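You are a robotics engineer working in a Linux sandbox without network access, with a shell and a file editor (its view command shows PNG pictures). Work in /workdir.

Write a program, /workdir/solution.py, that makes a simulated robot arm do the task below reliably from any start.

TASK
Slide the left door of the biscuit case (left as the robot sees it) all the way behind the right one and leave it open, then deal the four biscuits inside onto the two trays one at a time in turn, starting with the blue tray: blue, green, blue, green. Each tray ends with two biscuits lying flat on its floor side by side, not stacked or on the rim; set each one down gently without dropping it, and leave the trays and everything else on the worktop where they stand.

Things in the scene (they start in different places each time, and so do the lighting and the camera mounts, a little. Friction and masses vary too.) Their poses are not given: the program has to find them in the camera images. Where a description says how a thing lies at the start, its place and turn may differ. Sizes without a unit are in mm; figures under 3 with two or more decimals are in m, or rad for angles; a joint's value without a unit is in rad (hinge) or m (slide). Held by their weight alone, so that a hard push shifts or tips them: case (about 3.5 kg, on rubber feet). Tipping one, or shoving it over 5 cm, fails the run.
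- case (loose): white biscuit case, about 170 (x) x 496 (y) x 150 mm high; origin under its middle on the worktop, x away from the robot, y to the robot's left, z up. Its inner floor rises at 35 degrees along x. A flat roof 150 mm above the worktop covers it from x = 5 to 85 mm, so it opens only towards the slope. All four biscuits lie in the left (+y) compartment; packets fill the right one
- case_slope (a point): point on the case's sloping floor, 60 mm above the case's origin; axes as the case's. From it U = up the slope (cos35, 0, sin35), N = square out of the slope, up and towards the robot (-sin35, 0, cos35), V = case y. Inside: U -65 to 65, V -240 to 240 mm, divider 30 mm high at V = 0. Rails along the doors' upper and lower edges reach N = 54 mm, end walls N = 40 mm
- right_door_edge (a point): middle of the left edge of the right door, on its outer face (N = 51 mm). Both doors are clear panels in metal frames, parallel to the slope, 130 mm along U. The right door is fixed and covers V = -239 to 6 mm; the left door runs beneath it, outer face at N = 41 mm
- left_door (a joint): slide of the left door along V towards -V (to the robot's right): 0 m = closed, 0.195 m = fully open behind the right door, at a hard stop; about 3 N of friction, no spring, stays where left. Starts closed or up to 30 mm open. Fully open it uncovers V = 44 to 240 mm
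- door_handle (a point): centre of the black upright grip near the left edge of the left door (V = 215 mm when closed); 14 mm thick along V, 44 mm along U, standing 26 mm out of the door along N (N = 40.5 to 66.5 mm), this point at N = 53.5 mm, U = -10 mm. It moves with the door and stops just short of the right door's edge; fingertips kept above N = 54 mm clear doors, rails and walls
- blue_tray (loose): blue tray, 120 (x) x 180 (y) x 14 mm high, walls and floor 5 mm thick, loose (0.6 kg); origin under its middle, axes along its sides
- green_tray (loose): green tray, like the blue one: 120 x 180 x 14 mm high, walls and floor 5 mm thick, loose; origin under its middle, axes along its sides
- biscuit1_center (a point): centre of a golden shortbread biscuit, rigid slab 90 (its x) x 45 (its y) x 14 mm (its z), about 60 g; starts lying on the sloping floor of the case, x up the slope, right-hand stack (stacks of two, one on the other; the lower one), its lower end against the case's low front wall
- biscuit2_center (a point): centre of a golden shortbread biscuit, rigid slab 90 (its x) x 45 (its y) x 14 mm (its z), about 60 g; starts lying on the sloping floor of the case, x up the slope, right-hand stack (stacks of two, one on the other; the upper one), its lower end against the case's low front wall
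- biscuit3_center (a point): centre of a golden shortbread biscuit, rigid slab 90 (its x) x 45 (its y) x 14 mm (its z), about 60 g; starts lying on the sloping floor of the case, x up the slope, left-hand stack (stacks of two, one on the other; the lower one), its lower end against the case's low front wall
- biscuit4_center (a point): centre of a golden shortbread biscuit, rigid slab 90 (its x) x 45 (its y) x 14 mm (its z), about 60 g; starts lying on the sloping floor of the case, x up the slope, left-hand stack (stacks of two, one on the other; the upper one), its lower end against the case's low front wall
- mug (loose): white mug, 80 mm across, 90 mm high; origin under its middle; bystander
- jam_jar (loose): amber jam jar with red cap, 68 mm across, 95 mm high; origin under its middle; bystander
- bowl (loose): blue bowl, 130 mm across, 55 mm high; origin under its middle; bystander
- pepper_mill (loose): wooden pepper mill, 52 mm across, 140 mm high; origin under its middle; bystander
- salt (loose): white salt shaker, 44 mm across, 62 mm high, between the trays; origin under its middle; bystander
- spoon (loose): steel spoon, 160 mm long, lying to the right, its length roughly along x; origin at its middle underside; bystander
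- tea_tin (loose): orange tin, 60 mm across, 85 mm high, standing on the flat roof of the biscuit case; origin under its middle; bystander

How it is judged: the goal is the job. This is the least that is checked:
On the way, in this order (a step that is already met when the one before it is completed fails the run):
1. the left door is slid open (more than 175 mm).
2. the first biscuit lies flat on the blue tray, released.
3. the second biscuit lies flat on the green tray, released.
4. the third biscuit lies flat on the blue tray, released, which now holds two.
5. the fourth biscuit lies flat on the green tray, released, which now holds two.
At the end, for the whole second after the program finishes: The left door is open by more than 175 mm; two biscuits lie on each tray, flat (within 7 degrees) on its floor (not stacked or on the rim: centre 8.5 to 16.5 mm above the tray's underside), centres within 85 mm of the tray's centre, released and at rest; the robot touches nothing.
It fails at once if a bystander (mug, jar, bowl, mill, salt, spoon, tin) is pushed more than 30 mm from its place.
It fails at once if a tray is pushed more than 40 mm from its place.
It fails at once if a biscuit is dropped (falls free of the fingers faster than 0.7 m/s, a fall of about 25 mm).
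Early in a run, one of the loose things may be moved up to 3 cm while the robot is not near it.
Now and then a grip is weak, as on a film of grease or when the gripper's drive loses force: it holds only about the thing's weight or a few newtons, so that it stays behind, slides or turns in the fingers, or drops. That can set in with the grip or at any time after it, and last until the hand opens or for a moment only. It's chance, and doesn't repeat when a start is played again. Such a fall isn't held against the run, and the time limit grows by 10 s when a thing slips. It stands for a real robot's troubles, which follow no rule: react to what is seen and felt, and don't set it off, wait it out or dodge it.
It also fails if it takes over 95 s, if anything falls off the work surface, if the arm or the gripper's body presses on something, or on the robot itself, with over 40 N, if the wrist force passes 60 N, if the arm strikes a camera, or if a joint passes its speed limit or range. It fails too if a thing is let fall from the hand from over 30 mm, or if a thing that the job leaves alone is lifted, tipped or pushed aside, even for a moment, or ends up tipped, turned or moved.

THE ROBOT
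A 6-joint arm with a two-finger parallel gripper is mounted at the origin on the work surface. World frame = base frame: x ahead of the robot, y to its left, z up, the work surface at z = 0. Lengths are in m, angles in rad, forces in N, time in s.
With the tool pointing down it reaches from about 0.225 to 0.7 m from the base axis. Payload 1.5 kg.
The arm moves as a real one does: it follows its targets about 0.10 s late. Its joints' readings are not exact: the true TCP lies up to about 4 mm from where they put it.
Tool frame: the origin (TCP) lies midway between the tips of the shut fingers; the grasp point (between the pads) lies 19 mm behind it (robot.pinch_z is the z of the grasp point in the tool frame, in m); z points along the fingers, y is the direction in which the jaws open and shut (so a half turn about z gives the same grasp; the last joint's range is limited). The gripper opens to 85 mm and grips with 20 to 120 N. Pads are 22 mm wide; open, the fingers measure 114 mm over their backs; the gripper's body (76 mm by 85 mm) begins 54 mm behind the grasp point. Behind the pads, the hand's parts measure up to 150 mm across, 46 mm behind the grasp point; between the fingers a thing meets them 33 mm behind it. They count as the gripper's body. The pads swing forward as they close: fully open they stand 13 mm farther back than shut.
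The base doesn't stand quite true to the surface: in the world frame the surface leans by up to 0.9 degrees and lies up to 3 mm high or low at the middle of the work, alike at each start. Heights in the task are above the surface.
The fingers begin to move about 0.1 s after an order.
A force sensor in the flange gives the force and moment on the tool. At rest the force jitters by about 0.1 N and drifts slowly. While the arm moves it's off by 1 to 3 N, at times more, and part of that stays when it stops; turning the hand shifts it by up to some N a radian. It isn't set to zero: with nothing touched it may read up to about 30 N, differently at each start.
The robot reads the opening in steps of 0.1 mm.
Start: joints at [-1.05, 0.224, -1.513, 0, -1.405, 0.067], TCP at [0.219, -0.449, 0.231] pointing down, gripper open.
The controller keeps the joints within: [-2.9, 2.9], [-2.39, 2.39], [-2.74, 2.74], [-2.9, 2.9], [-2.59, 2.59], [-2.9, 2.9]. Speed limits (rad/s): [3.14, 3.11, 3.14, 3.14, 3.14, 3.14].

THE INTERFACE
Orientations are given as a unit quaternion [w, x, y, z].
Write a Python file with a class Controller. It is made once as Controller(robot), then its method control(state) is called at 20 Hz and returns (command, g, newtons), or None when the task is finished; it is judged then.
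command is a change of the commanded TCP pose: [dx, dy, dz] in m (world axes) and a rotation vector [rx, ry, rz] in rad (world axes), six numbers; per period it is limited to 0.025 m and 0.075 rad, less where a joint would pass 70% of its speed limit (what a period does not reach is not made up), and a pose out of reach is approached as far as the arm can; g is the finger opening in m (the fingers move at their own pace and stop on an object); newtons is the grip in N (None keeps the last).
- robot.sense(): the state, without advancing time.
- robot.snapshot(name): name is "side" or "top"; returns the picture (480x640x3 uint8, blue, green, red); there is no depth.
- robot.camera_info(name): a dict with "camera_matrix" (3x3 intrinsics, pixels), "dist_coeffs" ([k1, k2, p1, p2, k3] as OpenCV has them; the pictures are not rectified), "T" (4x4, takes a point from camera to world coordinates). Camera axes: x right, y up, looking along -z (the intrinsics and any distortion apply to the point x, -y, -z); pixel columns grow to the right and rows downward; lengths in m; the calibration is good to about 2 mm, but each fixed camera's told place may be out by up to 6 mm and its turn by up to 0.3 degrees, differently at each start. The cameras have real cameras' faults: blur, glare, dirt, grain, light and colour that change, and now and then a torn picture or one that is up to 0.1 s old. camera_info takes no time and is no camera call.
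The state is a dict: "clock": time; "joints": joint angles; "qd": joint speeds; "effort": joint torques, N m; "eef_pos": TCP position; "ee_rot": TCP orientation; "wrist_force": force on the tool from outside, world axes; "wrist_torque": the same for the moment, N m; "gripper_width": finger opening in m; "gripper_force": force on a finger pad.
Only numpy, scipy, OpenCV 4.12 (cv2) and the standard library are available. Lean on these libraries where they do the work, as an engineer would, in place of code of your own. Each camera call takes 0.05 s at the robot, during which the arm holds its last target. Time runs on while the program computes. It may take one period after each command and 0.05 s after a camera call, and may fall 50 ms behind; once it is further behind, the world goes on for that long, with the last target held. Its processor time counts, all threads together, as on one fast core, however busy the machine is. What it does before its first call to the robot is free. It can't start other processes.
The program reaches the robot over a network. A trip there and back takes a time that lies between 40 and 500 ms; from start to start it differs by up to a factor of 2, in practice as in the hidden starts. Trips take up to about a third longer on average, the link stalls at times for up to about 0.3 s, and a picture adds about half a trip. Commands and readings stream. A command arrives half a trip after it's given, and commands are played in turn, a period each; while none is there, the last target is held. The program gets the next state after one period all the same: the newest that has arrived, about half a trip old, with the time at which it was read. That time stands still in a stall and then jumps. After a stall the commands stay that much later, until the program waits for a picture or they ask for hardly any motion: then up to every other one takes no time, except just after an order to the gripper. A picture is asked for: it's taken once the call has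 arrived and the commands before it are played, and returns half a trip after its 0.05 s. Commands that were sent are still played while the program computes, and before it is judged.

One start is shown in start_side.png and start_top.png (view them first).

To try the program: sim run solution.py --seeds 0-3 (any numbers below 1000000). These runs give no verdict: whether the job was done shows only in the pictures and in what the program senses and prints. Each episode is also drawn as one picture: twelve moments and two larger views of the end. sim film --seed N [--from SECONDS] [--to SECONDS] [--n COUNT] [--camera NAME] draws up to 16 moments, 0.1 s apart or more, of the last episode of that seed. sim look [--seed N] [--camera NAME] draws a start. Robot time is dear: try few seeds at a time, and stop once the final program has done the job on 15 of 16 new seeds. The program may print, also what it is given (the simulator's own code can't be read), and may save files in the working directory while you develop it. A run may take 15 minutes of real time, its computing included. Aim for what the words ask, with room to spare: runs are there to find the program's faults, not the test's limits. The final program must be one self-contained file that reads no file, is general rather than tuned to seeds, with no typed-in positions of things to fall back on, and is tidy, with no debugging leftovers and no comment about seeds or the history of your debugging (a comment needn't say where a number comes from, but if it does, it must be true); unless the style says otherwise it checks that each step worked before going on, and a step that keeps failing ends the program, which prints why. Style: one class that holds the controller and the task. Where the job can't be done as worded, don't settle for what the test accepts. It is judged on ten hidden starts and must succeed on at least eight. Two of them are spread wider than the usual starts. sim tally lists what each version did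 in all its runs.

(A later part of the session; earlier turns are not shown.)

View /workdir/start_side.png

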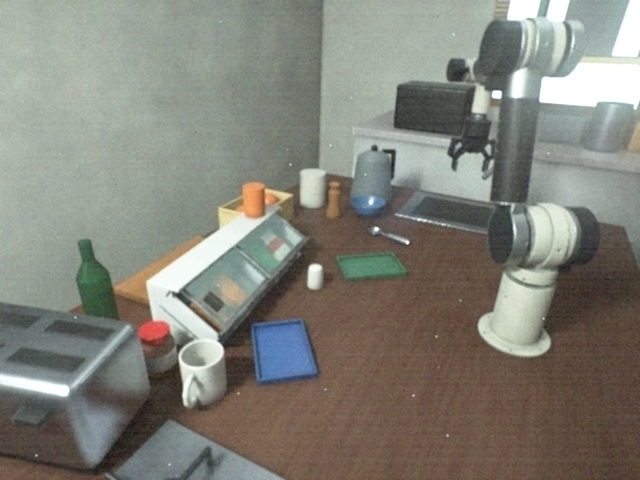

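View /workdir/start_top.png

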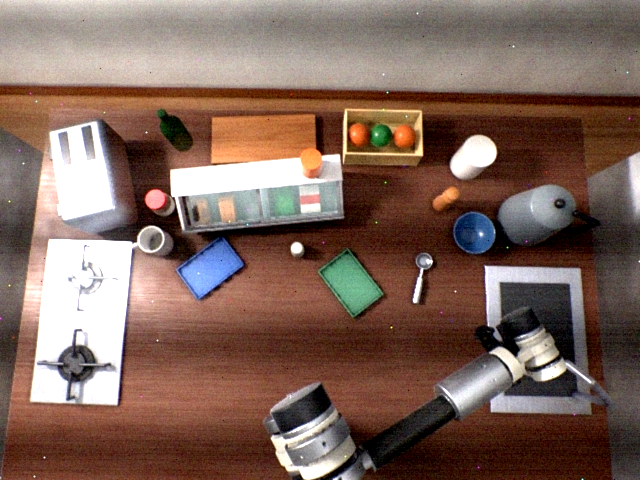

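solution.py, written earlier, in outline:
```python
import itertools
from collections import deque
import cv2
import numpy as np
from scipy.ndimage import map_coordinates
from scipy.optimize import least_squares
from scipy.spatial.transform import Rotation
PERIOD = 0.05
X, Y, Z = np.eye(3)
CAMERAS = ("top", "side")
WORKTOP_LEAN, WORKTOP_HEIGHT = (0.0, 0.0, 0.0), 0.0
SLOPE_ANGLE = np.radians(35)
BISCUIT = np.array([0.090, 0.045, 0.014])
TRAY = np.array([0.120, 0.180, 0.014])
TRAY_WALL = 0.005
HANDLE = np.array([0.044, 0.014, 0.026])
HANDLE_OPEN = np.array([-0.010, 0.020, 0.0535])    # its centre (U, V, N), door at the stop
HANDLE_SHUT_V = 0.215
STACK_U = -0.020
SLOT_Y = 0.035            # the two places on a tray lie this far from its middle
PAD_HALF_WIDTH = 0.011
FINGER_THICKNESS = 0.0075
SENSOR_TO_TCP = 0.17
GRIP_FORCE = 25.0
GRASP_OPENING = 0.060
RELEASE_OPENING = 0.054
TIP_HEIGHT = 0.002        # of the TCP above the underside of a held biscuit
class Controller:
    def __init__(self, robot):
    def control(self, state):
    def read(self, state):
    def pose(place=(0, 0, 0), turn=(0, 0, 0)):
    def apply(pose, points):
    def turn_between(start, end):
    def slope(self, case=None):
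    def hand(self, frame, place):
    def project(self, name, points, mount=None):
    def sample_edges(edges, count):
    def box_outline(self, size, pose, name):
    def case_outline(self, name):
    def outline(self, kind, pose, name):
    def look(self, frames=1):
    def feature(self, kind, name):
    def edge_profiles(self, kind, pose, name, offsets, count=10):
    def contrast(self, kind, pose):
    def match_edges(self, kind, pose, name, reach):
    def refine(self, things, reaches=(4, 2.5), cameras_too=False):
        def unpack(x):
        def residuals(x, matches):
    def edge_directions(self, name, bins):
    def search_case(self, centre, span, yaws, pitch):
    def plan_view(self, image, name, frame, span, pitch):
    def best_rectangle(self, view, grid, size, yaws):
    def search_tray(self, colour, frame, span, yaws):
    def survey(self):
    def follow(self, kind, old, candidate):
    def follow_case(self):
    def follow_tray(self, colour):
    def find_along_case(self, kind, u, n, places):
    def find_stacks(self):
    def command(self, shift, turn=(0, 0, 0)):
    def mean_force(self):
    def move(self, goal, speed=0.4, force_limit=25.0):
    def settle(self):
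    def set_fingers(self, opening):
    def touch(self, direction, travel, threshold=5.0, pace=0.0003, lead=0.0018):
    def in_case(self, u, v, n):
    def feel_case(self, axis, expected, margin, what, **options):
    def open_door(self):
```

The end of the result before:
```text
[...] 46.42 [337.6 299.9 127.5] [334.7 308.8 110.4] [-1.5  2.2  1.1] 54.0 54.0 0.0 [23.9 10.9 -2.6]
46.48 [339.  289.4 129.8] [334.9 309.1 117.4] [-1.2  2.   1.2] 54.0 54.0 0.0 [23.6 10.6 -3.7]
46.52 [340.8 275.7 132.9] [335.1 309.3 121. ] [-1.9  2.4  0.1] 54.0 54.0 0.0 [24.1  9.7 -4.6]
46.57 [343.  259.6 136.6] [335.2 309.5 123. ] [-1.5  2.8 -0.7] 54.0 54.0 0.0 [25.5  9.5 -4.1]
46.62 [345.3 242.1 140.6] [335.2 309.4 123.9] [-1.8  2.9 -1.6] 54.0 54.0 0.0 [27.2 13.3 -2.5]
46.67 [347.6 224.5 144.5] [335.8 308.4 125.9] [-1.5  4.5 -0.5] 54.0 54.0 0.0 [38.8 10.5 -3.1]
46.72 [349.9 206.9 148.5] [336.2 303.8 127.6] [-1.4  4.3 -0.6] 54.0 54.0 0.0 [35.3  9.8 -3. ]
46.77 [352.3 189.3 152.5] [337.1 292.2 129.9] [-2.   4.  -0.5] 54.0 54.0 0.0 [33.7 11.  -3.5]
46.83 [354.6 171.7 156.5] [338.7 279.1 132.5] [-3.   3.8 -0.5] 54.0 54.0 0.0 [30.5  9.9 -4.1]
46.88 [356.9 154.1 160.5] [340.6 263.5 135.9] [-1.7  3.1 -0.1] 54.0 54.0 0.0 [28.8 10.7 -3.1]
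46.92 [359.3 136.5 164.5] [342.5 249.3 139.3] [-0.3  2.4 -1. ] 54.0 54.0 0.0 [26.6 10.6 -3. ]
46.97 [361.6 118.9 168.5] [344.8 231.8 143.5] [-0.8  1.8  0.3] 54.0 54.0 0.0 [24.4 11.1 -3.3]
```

```bash
cd /workdir; python3 - <<'E'
import pickle,numpy as np
from solution import *
np.set_printoptions(precision=1,suppress=True,linewidth=200)
R=pickle.load(open('d/r02349.pkl','rb'));S=R['looks'][-1]['case']@Controller.pose(.06*Z,-SLOPE_ANGLE*Y);I=np.linalg.inv(S);L=R['log']
for i in range(1,len(L)):
    if L[i][3]==0 and L[i-1][3]>0:
        print()
        for st,tg,tcp,o in L[i+2:i+22]: print('%.2f'%st['clock'],(I@tcp)[:3,3]*1e3,I[:3,:3]@(st['wrist_force']-L[i][0]['wrist_force']),'%.1f %.1f'%(st['gripper_width']*1e3,st['gripper_force']),I[:3,:3]@(st['wrist_torque']-L[i][0]['wrist_torque'])*100)
E
sim film --seed 2 --from 38 --to 46 --n 12
```

```text

1.74 [-225.1 -470.5  366.1] [-0.1  0.1  0.4] 85.3 0.0 [-0.8 -1.   0.1]
1.80 [-225.2 -470.6  366.1] [-0.   0.1  0.4] 85.3 0.0 [ 0.3 -1.4  2.7]
1.85 [-224.8 -470.5  366.5] [-1.1 -0.3 -0.6] 83.0 0.0 [-3.5  3.1  3.9]
1.90 [-223.3 -469.4  366.9] [-0.  -1.2  1.6] 76.5 0.0 [-6.3  3.2  6.4]
1.95 [-221.6 -465.   365.6] [-1.4 -1.9  1.3] 69.7 0.0 [-7.6  2.4  8.1]
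2.00 [-219.1 -456.1  362.3] [-1.7 -0.7  0.9] 62.7 0.0 [-7.8  3.1  5.7]
2.05 [-215.6 -443.4  357.9] [-0.  -2.1  0.4] 55.3 0.0 [-4.7  2.6  5.9]
2.10 [-211.1 -428.2  352.9] [-0.2 -0.7 -0.4] 47.7 0.0 [-2.1  4.3  2.8]
2.15 [-205.9 -411.2  347.4] [-0.8 -0.9  0.2] 40.0 0.0 [1.2 3.1 0.8]
2.20 [-200.4 -393.5  341.9] [-1.1  0.9 -0.3] 32.1 0.0 [ 4.3  3.3 -0.6]
2.25 [-194.9 -375.8  336.3] [-0.9 -0.8  1.2] 24.1 0.0 [ 4.4  5.7 -1.4]
2.30 [-189.6 -358.9  331.1] [ 0.7  0.4 -0.2] 16.2 0.0 [ 6.8  6.8 -3.5]
2.35 [-184.4 -342.8  325.8] [0.1 0.7 0.6] 8.4 0.0 [ 3.   9.  -1.5]
2.40 [-179.  -326.   320.1] [-0.7  0.5  1.6] 1.2 0.0 [ 4.3  8.9 -2.3]
2.45 [-173.7 -308.6  314.2] [-0.5  0.   0.6] 0.0 0.0 [ 5.   8.5 -3.2]
2.49 [-169.2 -293.7  309.3] [-0.6  0.2  0.9] 0.0 0.0 [ 5.9 11.7 -2.8]
2.55 [-162.6 -272.5  302.2] [-0.5 -0.1  1.8] 0.0 0.0 [ 4.6 12.5 -5. ]
2.59 [-157.8 -257.2  297.1] [0.5 1.  0.8] 0.0 0.0 [ 7.5 13.  -5.5]
2.65 [-151.5 -236.6  290.4] [-0.5  1.1  0.1] 0.0 0.0 [ 8.1 16.2 -4.4]
2.69 [-147.1 -222.1  285.6] [-0.8  0.2  0.5] 0.0 0.0 [ 7.  17.  -4.9]

27.29 [-20.2 101.   15.9] [-0.1 -0.2  0.1] 60.0 0.0 [-1.1  1.4 -0.4]
27.33 [-20.2 101.   15.9] [-0.3 -0.4 -0.1] 60.0 0.0 [-0.6 -0.   0.2]
27.39 [-20.2 101.   15.9] [-0.6 -0.2 -0.3] 59.4 0.0 [-2.   0.9  0.3]
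27.44 [-20.2 101.   15.9] [-0.4 -0.5 -0.4] 52.9 0.0 [-1.1  1.   0. ]
27.48 [-20.2 100.9  15.9] [-0.4 -0.3  0.2] 46.8 0.1 [-1.6  0.3  0.8]
27.54 [-20.  101.   15.9] [-1.6 -0.4 17. ] 44.4 24.0 [-6.8 27.8 -0.8]
27.59 [-20.  101.   15.9] [-1.8 -0.3 17.1] 44.4 24.1 [-3.1 29.1  0.1]
27.64 [-20.  101.   15.9] [-1.5 -0.1 17. ] 44.4 24.1 [-3.3 29.7 -0.2]
27.69 [-20.  101.   15.9] [-1.8 -0.3 17.1] 44.4 24.1 [-3.3 29.8  0.9]
27.73 [-20.  101.   15.9] [-1.9 -0.2 17. ] 44.4 24.1 [-1.5 29.9  0.8]
27.79 [-20.1 101.   15.9] [-1.5 -0.2 17.1] 44.4 24.1 [-2.6 29.3 -0.8]
27.83 [-20. 101.  16.] [-2.4 -0.4 16.5] 44.4 23.8 [-1.6 38.3 -7.6]
27.88 [-19.8 101.1  16.4] [-1.3 -0.8 -0.8] 44.4 25.5 [-2.8 11.   1.2]
27.93 [-19.  100.8  18.1] [-1.6  0.4 -1.7] 44.4 25.5 [2.3 9.  1.1]
27.99 [-16.9  99.3  21.7] [-0.5 -0.2 -1.7] 44.4 25.5 [-2.1  7.7  1.2]
28.04 [-14.3  99.   25.3] [-0.7 -1.3 -1.1] 44.4 25.5 [-1.5  3.8 -0.5]
28.09 [-12.1  99.1  28. ] [-0.4 -0.2 -0.7] 44.4 25.5 [-0.4  2.2  2.3]
28.14 [-11.2  99.2  29.6] [-0.1 -0.3 -0.9] 44.4 25.5 [-1.9  5.4  0.9]
28.19 [-10.9  99.4  31.2] [-0.8 -0.6 -1.6] 44.4 25.5 [-2.3  9.3  0.5]
28.24 [ -9.7 100.   34.3] [-0.2 -0.5 -2.3] 44.4 25.5 [-1.1  7.4 -0.6]

40.08 [-20.1 186.4  15.9] [-0.   0.1  0.2] 60.0 0.0 [ 2.  -1.6  0. ]
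40.12 [-20.1 186.4  15.9] [-0.  -0.1  0.1] 60.0 0.0 [ 0.8 -0.7  1.7]
40.17 [-20.1 186.4  15.9] [-0.1  0.   0.1] 60.0 0.0 [ 1.1 -0.1 -0.8]
40.23 [-20.1 186.4  15.9] [-0.1 -1.8  0.1] 56.4 0.0 [-11.3   3.3  -0.3]
40.27 [-20.1 186.4  15.9] [-0.  -0.6  0.4] 49.4 0.2 [-5.4 -1.8  1.8]
40.33 [-19.9 186.5  16. ] [-1.2  0.7 13.2] 44.4 25.6 [ 2.4 43.9 -0.1]
40.38 [-19.9 186.5  15.9] [-2.1  0.8 12.7] 44.4 25.6 [ 7.7 46.4 -0.4]
40.38 [-19.9 186.5  15.9] [-2.5  0.6 12.8] 44.4 25.6 [ 9.6 46.1  1.7]
40.48 [-19.9 186.5  15.9] [-2.4  0.4 12.7] 44.4 25.6 [10.6 46.  -0.2]
40.52 [-19.9 186.5  16. ] [-2.3  0.3 12.6] 44.4 25.6 [10.3 45.9  1. ]
40.58 [-19.9 186.5  16. ] [-2.4  0.4 12.7] 44.4 25.6 [ 9.  45.8  1.8]
40.62 [-19.9 186.5  16. ] [-2.4  0.5 12.7] 44.4 25.6 [ 9.5 45.8  1. ]
40.67 [-19.9 186.5  16. ] [-0.4  0.4  1.3] 44.4 25.1 [ 7.1  7.6 -1.5]
40.73 [-19.6 186.6  17.1] [-0.7  0.8 -1.6] 44.2 25.6 [9.4 9.  1.2]
40.77 [-18.1 185.5  19.8] [-0.7  0.2 -1.7] 44.2 25.6 [ 1.3 11.  -0.1]
40.83 [-15.5 184.6  23.5] [ 0.1 -0.2 -1.1] 44.2 25.6 [0.2 6.3 1.5]
40.88 [-12.8 184.7  27. ] [ 0.5 -0.3 -0.9] 44.2 25.6 [0.9 3.4 1. ]
40.92 [-11.2 185.   29. ] [ 0.5  0.8 -1.7] 44.2 25.6 [2.5 1.9 1.1]
40.98 [-10.5 185.4  30.8] [-0.4 -0.2 -1.6] 44.2 25.6 [2.6 6.  1.5]
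41.02 [ -9.9 185.9  32.9] [-0.7  0.1 -2.3] 44.2 25.6 [0.6 9.4 1. ]

50.91 [-20.2 100.9   1.8] [-0.  -0.1 -0.2] 60.0 0.0 [-0.1 -0.2 -1.5]
50.96 [-20.2 101.    1.8] [-0.3 -0.2 -0.2] 60.0 0.0 [-1.3  0.9 -1.6]
51.01 [-20.2 101.    1.8] [-0.3 -0.2 -0. ] 58.6 0.0 [ 1.1  0.2 -0.8]
51.06 [-20.2 101.    1.8] [-0.4  0.  -0.5] 51.8 0.0 [-2.5  0.6 -0.2]
51.11 [-20.2 101.    1.9] [-2.9  0.4 23.7] 44.5 21.5 [ 6.5 39.3 16.3]
51.16 [-20.1 101.    1.9] [-1.5  0.5 17.2] 44.4 24.1 [ 2.5 25.6 -2.5]
51.21 [-20.1 101.    1.9] [-1.3  0.5 17. ] 44.4 24.1 [-0.5 26.1 -3.1]
51.26 [-20.1 101.    1.9] [-1.5  0.5 17. ] 44.4 24.1 [-0.9 24.2 -2.9]
51.31 [-20.1 101.    1.9] [-0.1 -0.1 -0.1] 44.2 30.2 [-1.6 -0.7  0.5]
51.36 [-20.1 101.    1.9] [ 0.   0.1 -0.6] 44.7 11.9 [-0.7 -7.8 -0.2]
51.41 [-20.2 101.    1.9] [ 0.2  0.1 -0.5] 44.8 5.5 [ 4.5 -7.8 -0.1]
51.46 [-20.  101.    2.7] [-0.6 -0.2 -0.5] 44.8 4.8 [3.1 7.2 0.7]
51.51 [-18.7 100.1   5.2] [-1.6  0.1 -2. ] 44.8 4.3 [ 0.5  6.5 -0.6]
51.55 [-16.9  99.3   8.1] [-1.3 -1.2 -0.9] 43.9 31.1 [-2.7  8.2 -1.7]
51.60 [-14.2  99.1  11.7] [-1.5 -0.5  0. ] 43.9 31.1 [-0.9  4.8 -1.4]
51.66 [-11.6  99.3  14.7] [-0.3 -1.3  0.2] 43.9 31.1 [ 0.2  1.6 -0.5]
51.71 [-11.   99.3  16.1] [-1.4 -0.9 -0.8] 43.9 31.1 [-1.3  7.5 -3.3]
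51.75 [-10.7  99.5  17.4] [-1.3 -0.1 -1.5] 43.9 31.1 [-0.5  9.3 -2.8]
51.81 [ -9.2 100.1  21.2] [-0.2  0.9 -2.4] 43.9 31.1 [ 1.4  4.2 -2.1]
51.86 [ -8.1 100.8  26.4] [-0.1  0.9 -1.1] 43.9 31.1 [ 0.7  3.3 -1.5]

62.01 [-20.1 186.4   1.9] [-0.1 -0.2 -0.2] 60.0 0.0 [1.  1.4 0.3]
62.05 [-20.1 186.4   1.9] [-0.2  0.1 -0. ] 60.0 0.0 [-0.8 -0.1  0.1]
62.11 [-20.1 186.4   1.9] [ 0.2  0.  -0.4] 58.6 0.0 [0.1 2.1 0. ]
62.16 [-20.1 186.4   1.9] [ 0.  -0.2 -0.1] 51.8 0.1 [-1.5  2.6  0.9]
62.21 [-20.1 186.4   1.9] [-2.5  1.1 22.3] 44.4 18.1 [13.3 41.   6.7]
62.24 [-20.  186.5   1.9] [-2.1  1.  12.1] 44.4 25.5 [12.7 40.9  0.7]
62.31 [-20.  186.5   2. ] [-2.3  0.9 13.2] 44.4 25.6 [ 9.6 45.8  0.6]
62.36 [-20.  186.5   1.9] [-2.3  0.8 12.8] 44.4 25.6 [ 8.1 44.8  1. ]
62.41 [-19.9 186.5   2. ] [-2.4  0.4 13. ] 44.4 25.6 [ 8.6 45.6  2. ]
62.45 [-19.9 186.6   2. ] [-2.3  0.5 13.4] 44.4 25.6 [ 9.6 46.8 -0.3]
62.51 [-19.9 186.5   2. ] [-1.5  0.7  9.1] 44.4 25.3 [ 7.3 28.8 -4.2]
62.55 [-20.  186.5   2.4] [-1.3 -0.2 -0.7] 44.2 25.6 [-2.1 11.7  0.6]
62.61 [-19.  185.9   4.7] [-0.6 -0.4 -0.8] 44.2 25.6 [ 3.7 10.   0.3]
62.65 [-17.1 185.    7.5] [-1.4 -0.2 -1. ] 44.2 25.6 [-1.4  6.9 -1. ]
62.71 [-13.9 184.6  11.6] [-0.5 -0.7 -1. ] 44.2 25.6 [-0.   4.9 -0.2]
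62.76 [-11.8 184.8  14.4] [-0.2  0.  -0.9] 44.2 25.6 [ 2.2  3.4 -0.9]
62.81 [-10.9 185.2  16.1] [-0.9 -0.3 -1.7] 44.2 25.6 [ 1.8  5.7 -0.9]
62.85 [-10.4 185.5  17.5] [-0.8 -0.  -2.3] 44.2 25.6 [ 0.2  9.7 -1.1]
62.90 [ -9.2 186.3  20.7] [-0.3  0.2 -2. ] 44.2 25.6 [ 1.8  5.3 -0.6]
62.96 [ -8.1 187.1  26.7] [-0.3  1.2 -1.5] 44.2 25.6 [ 2.7  2.9 -0.7]
picture: /workdir/pics/part_0_2.png
```

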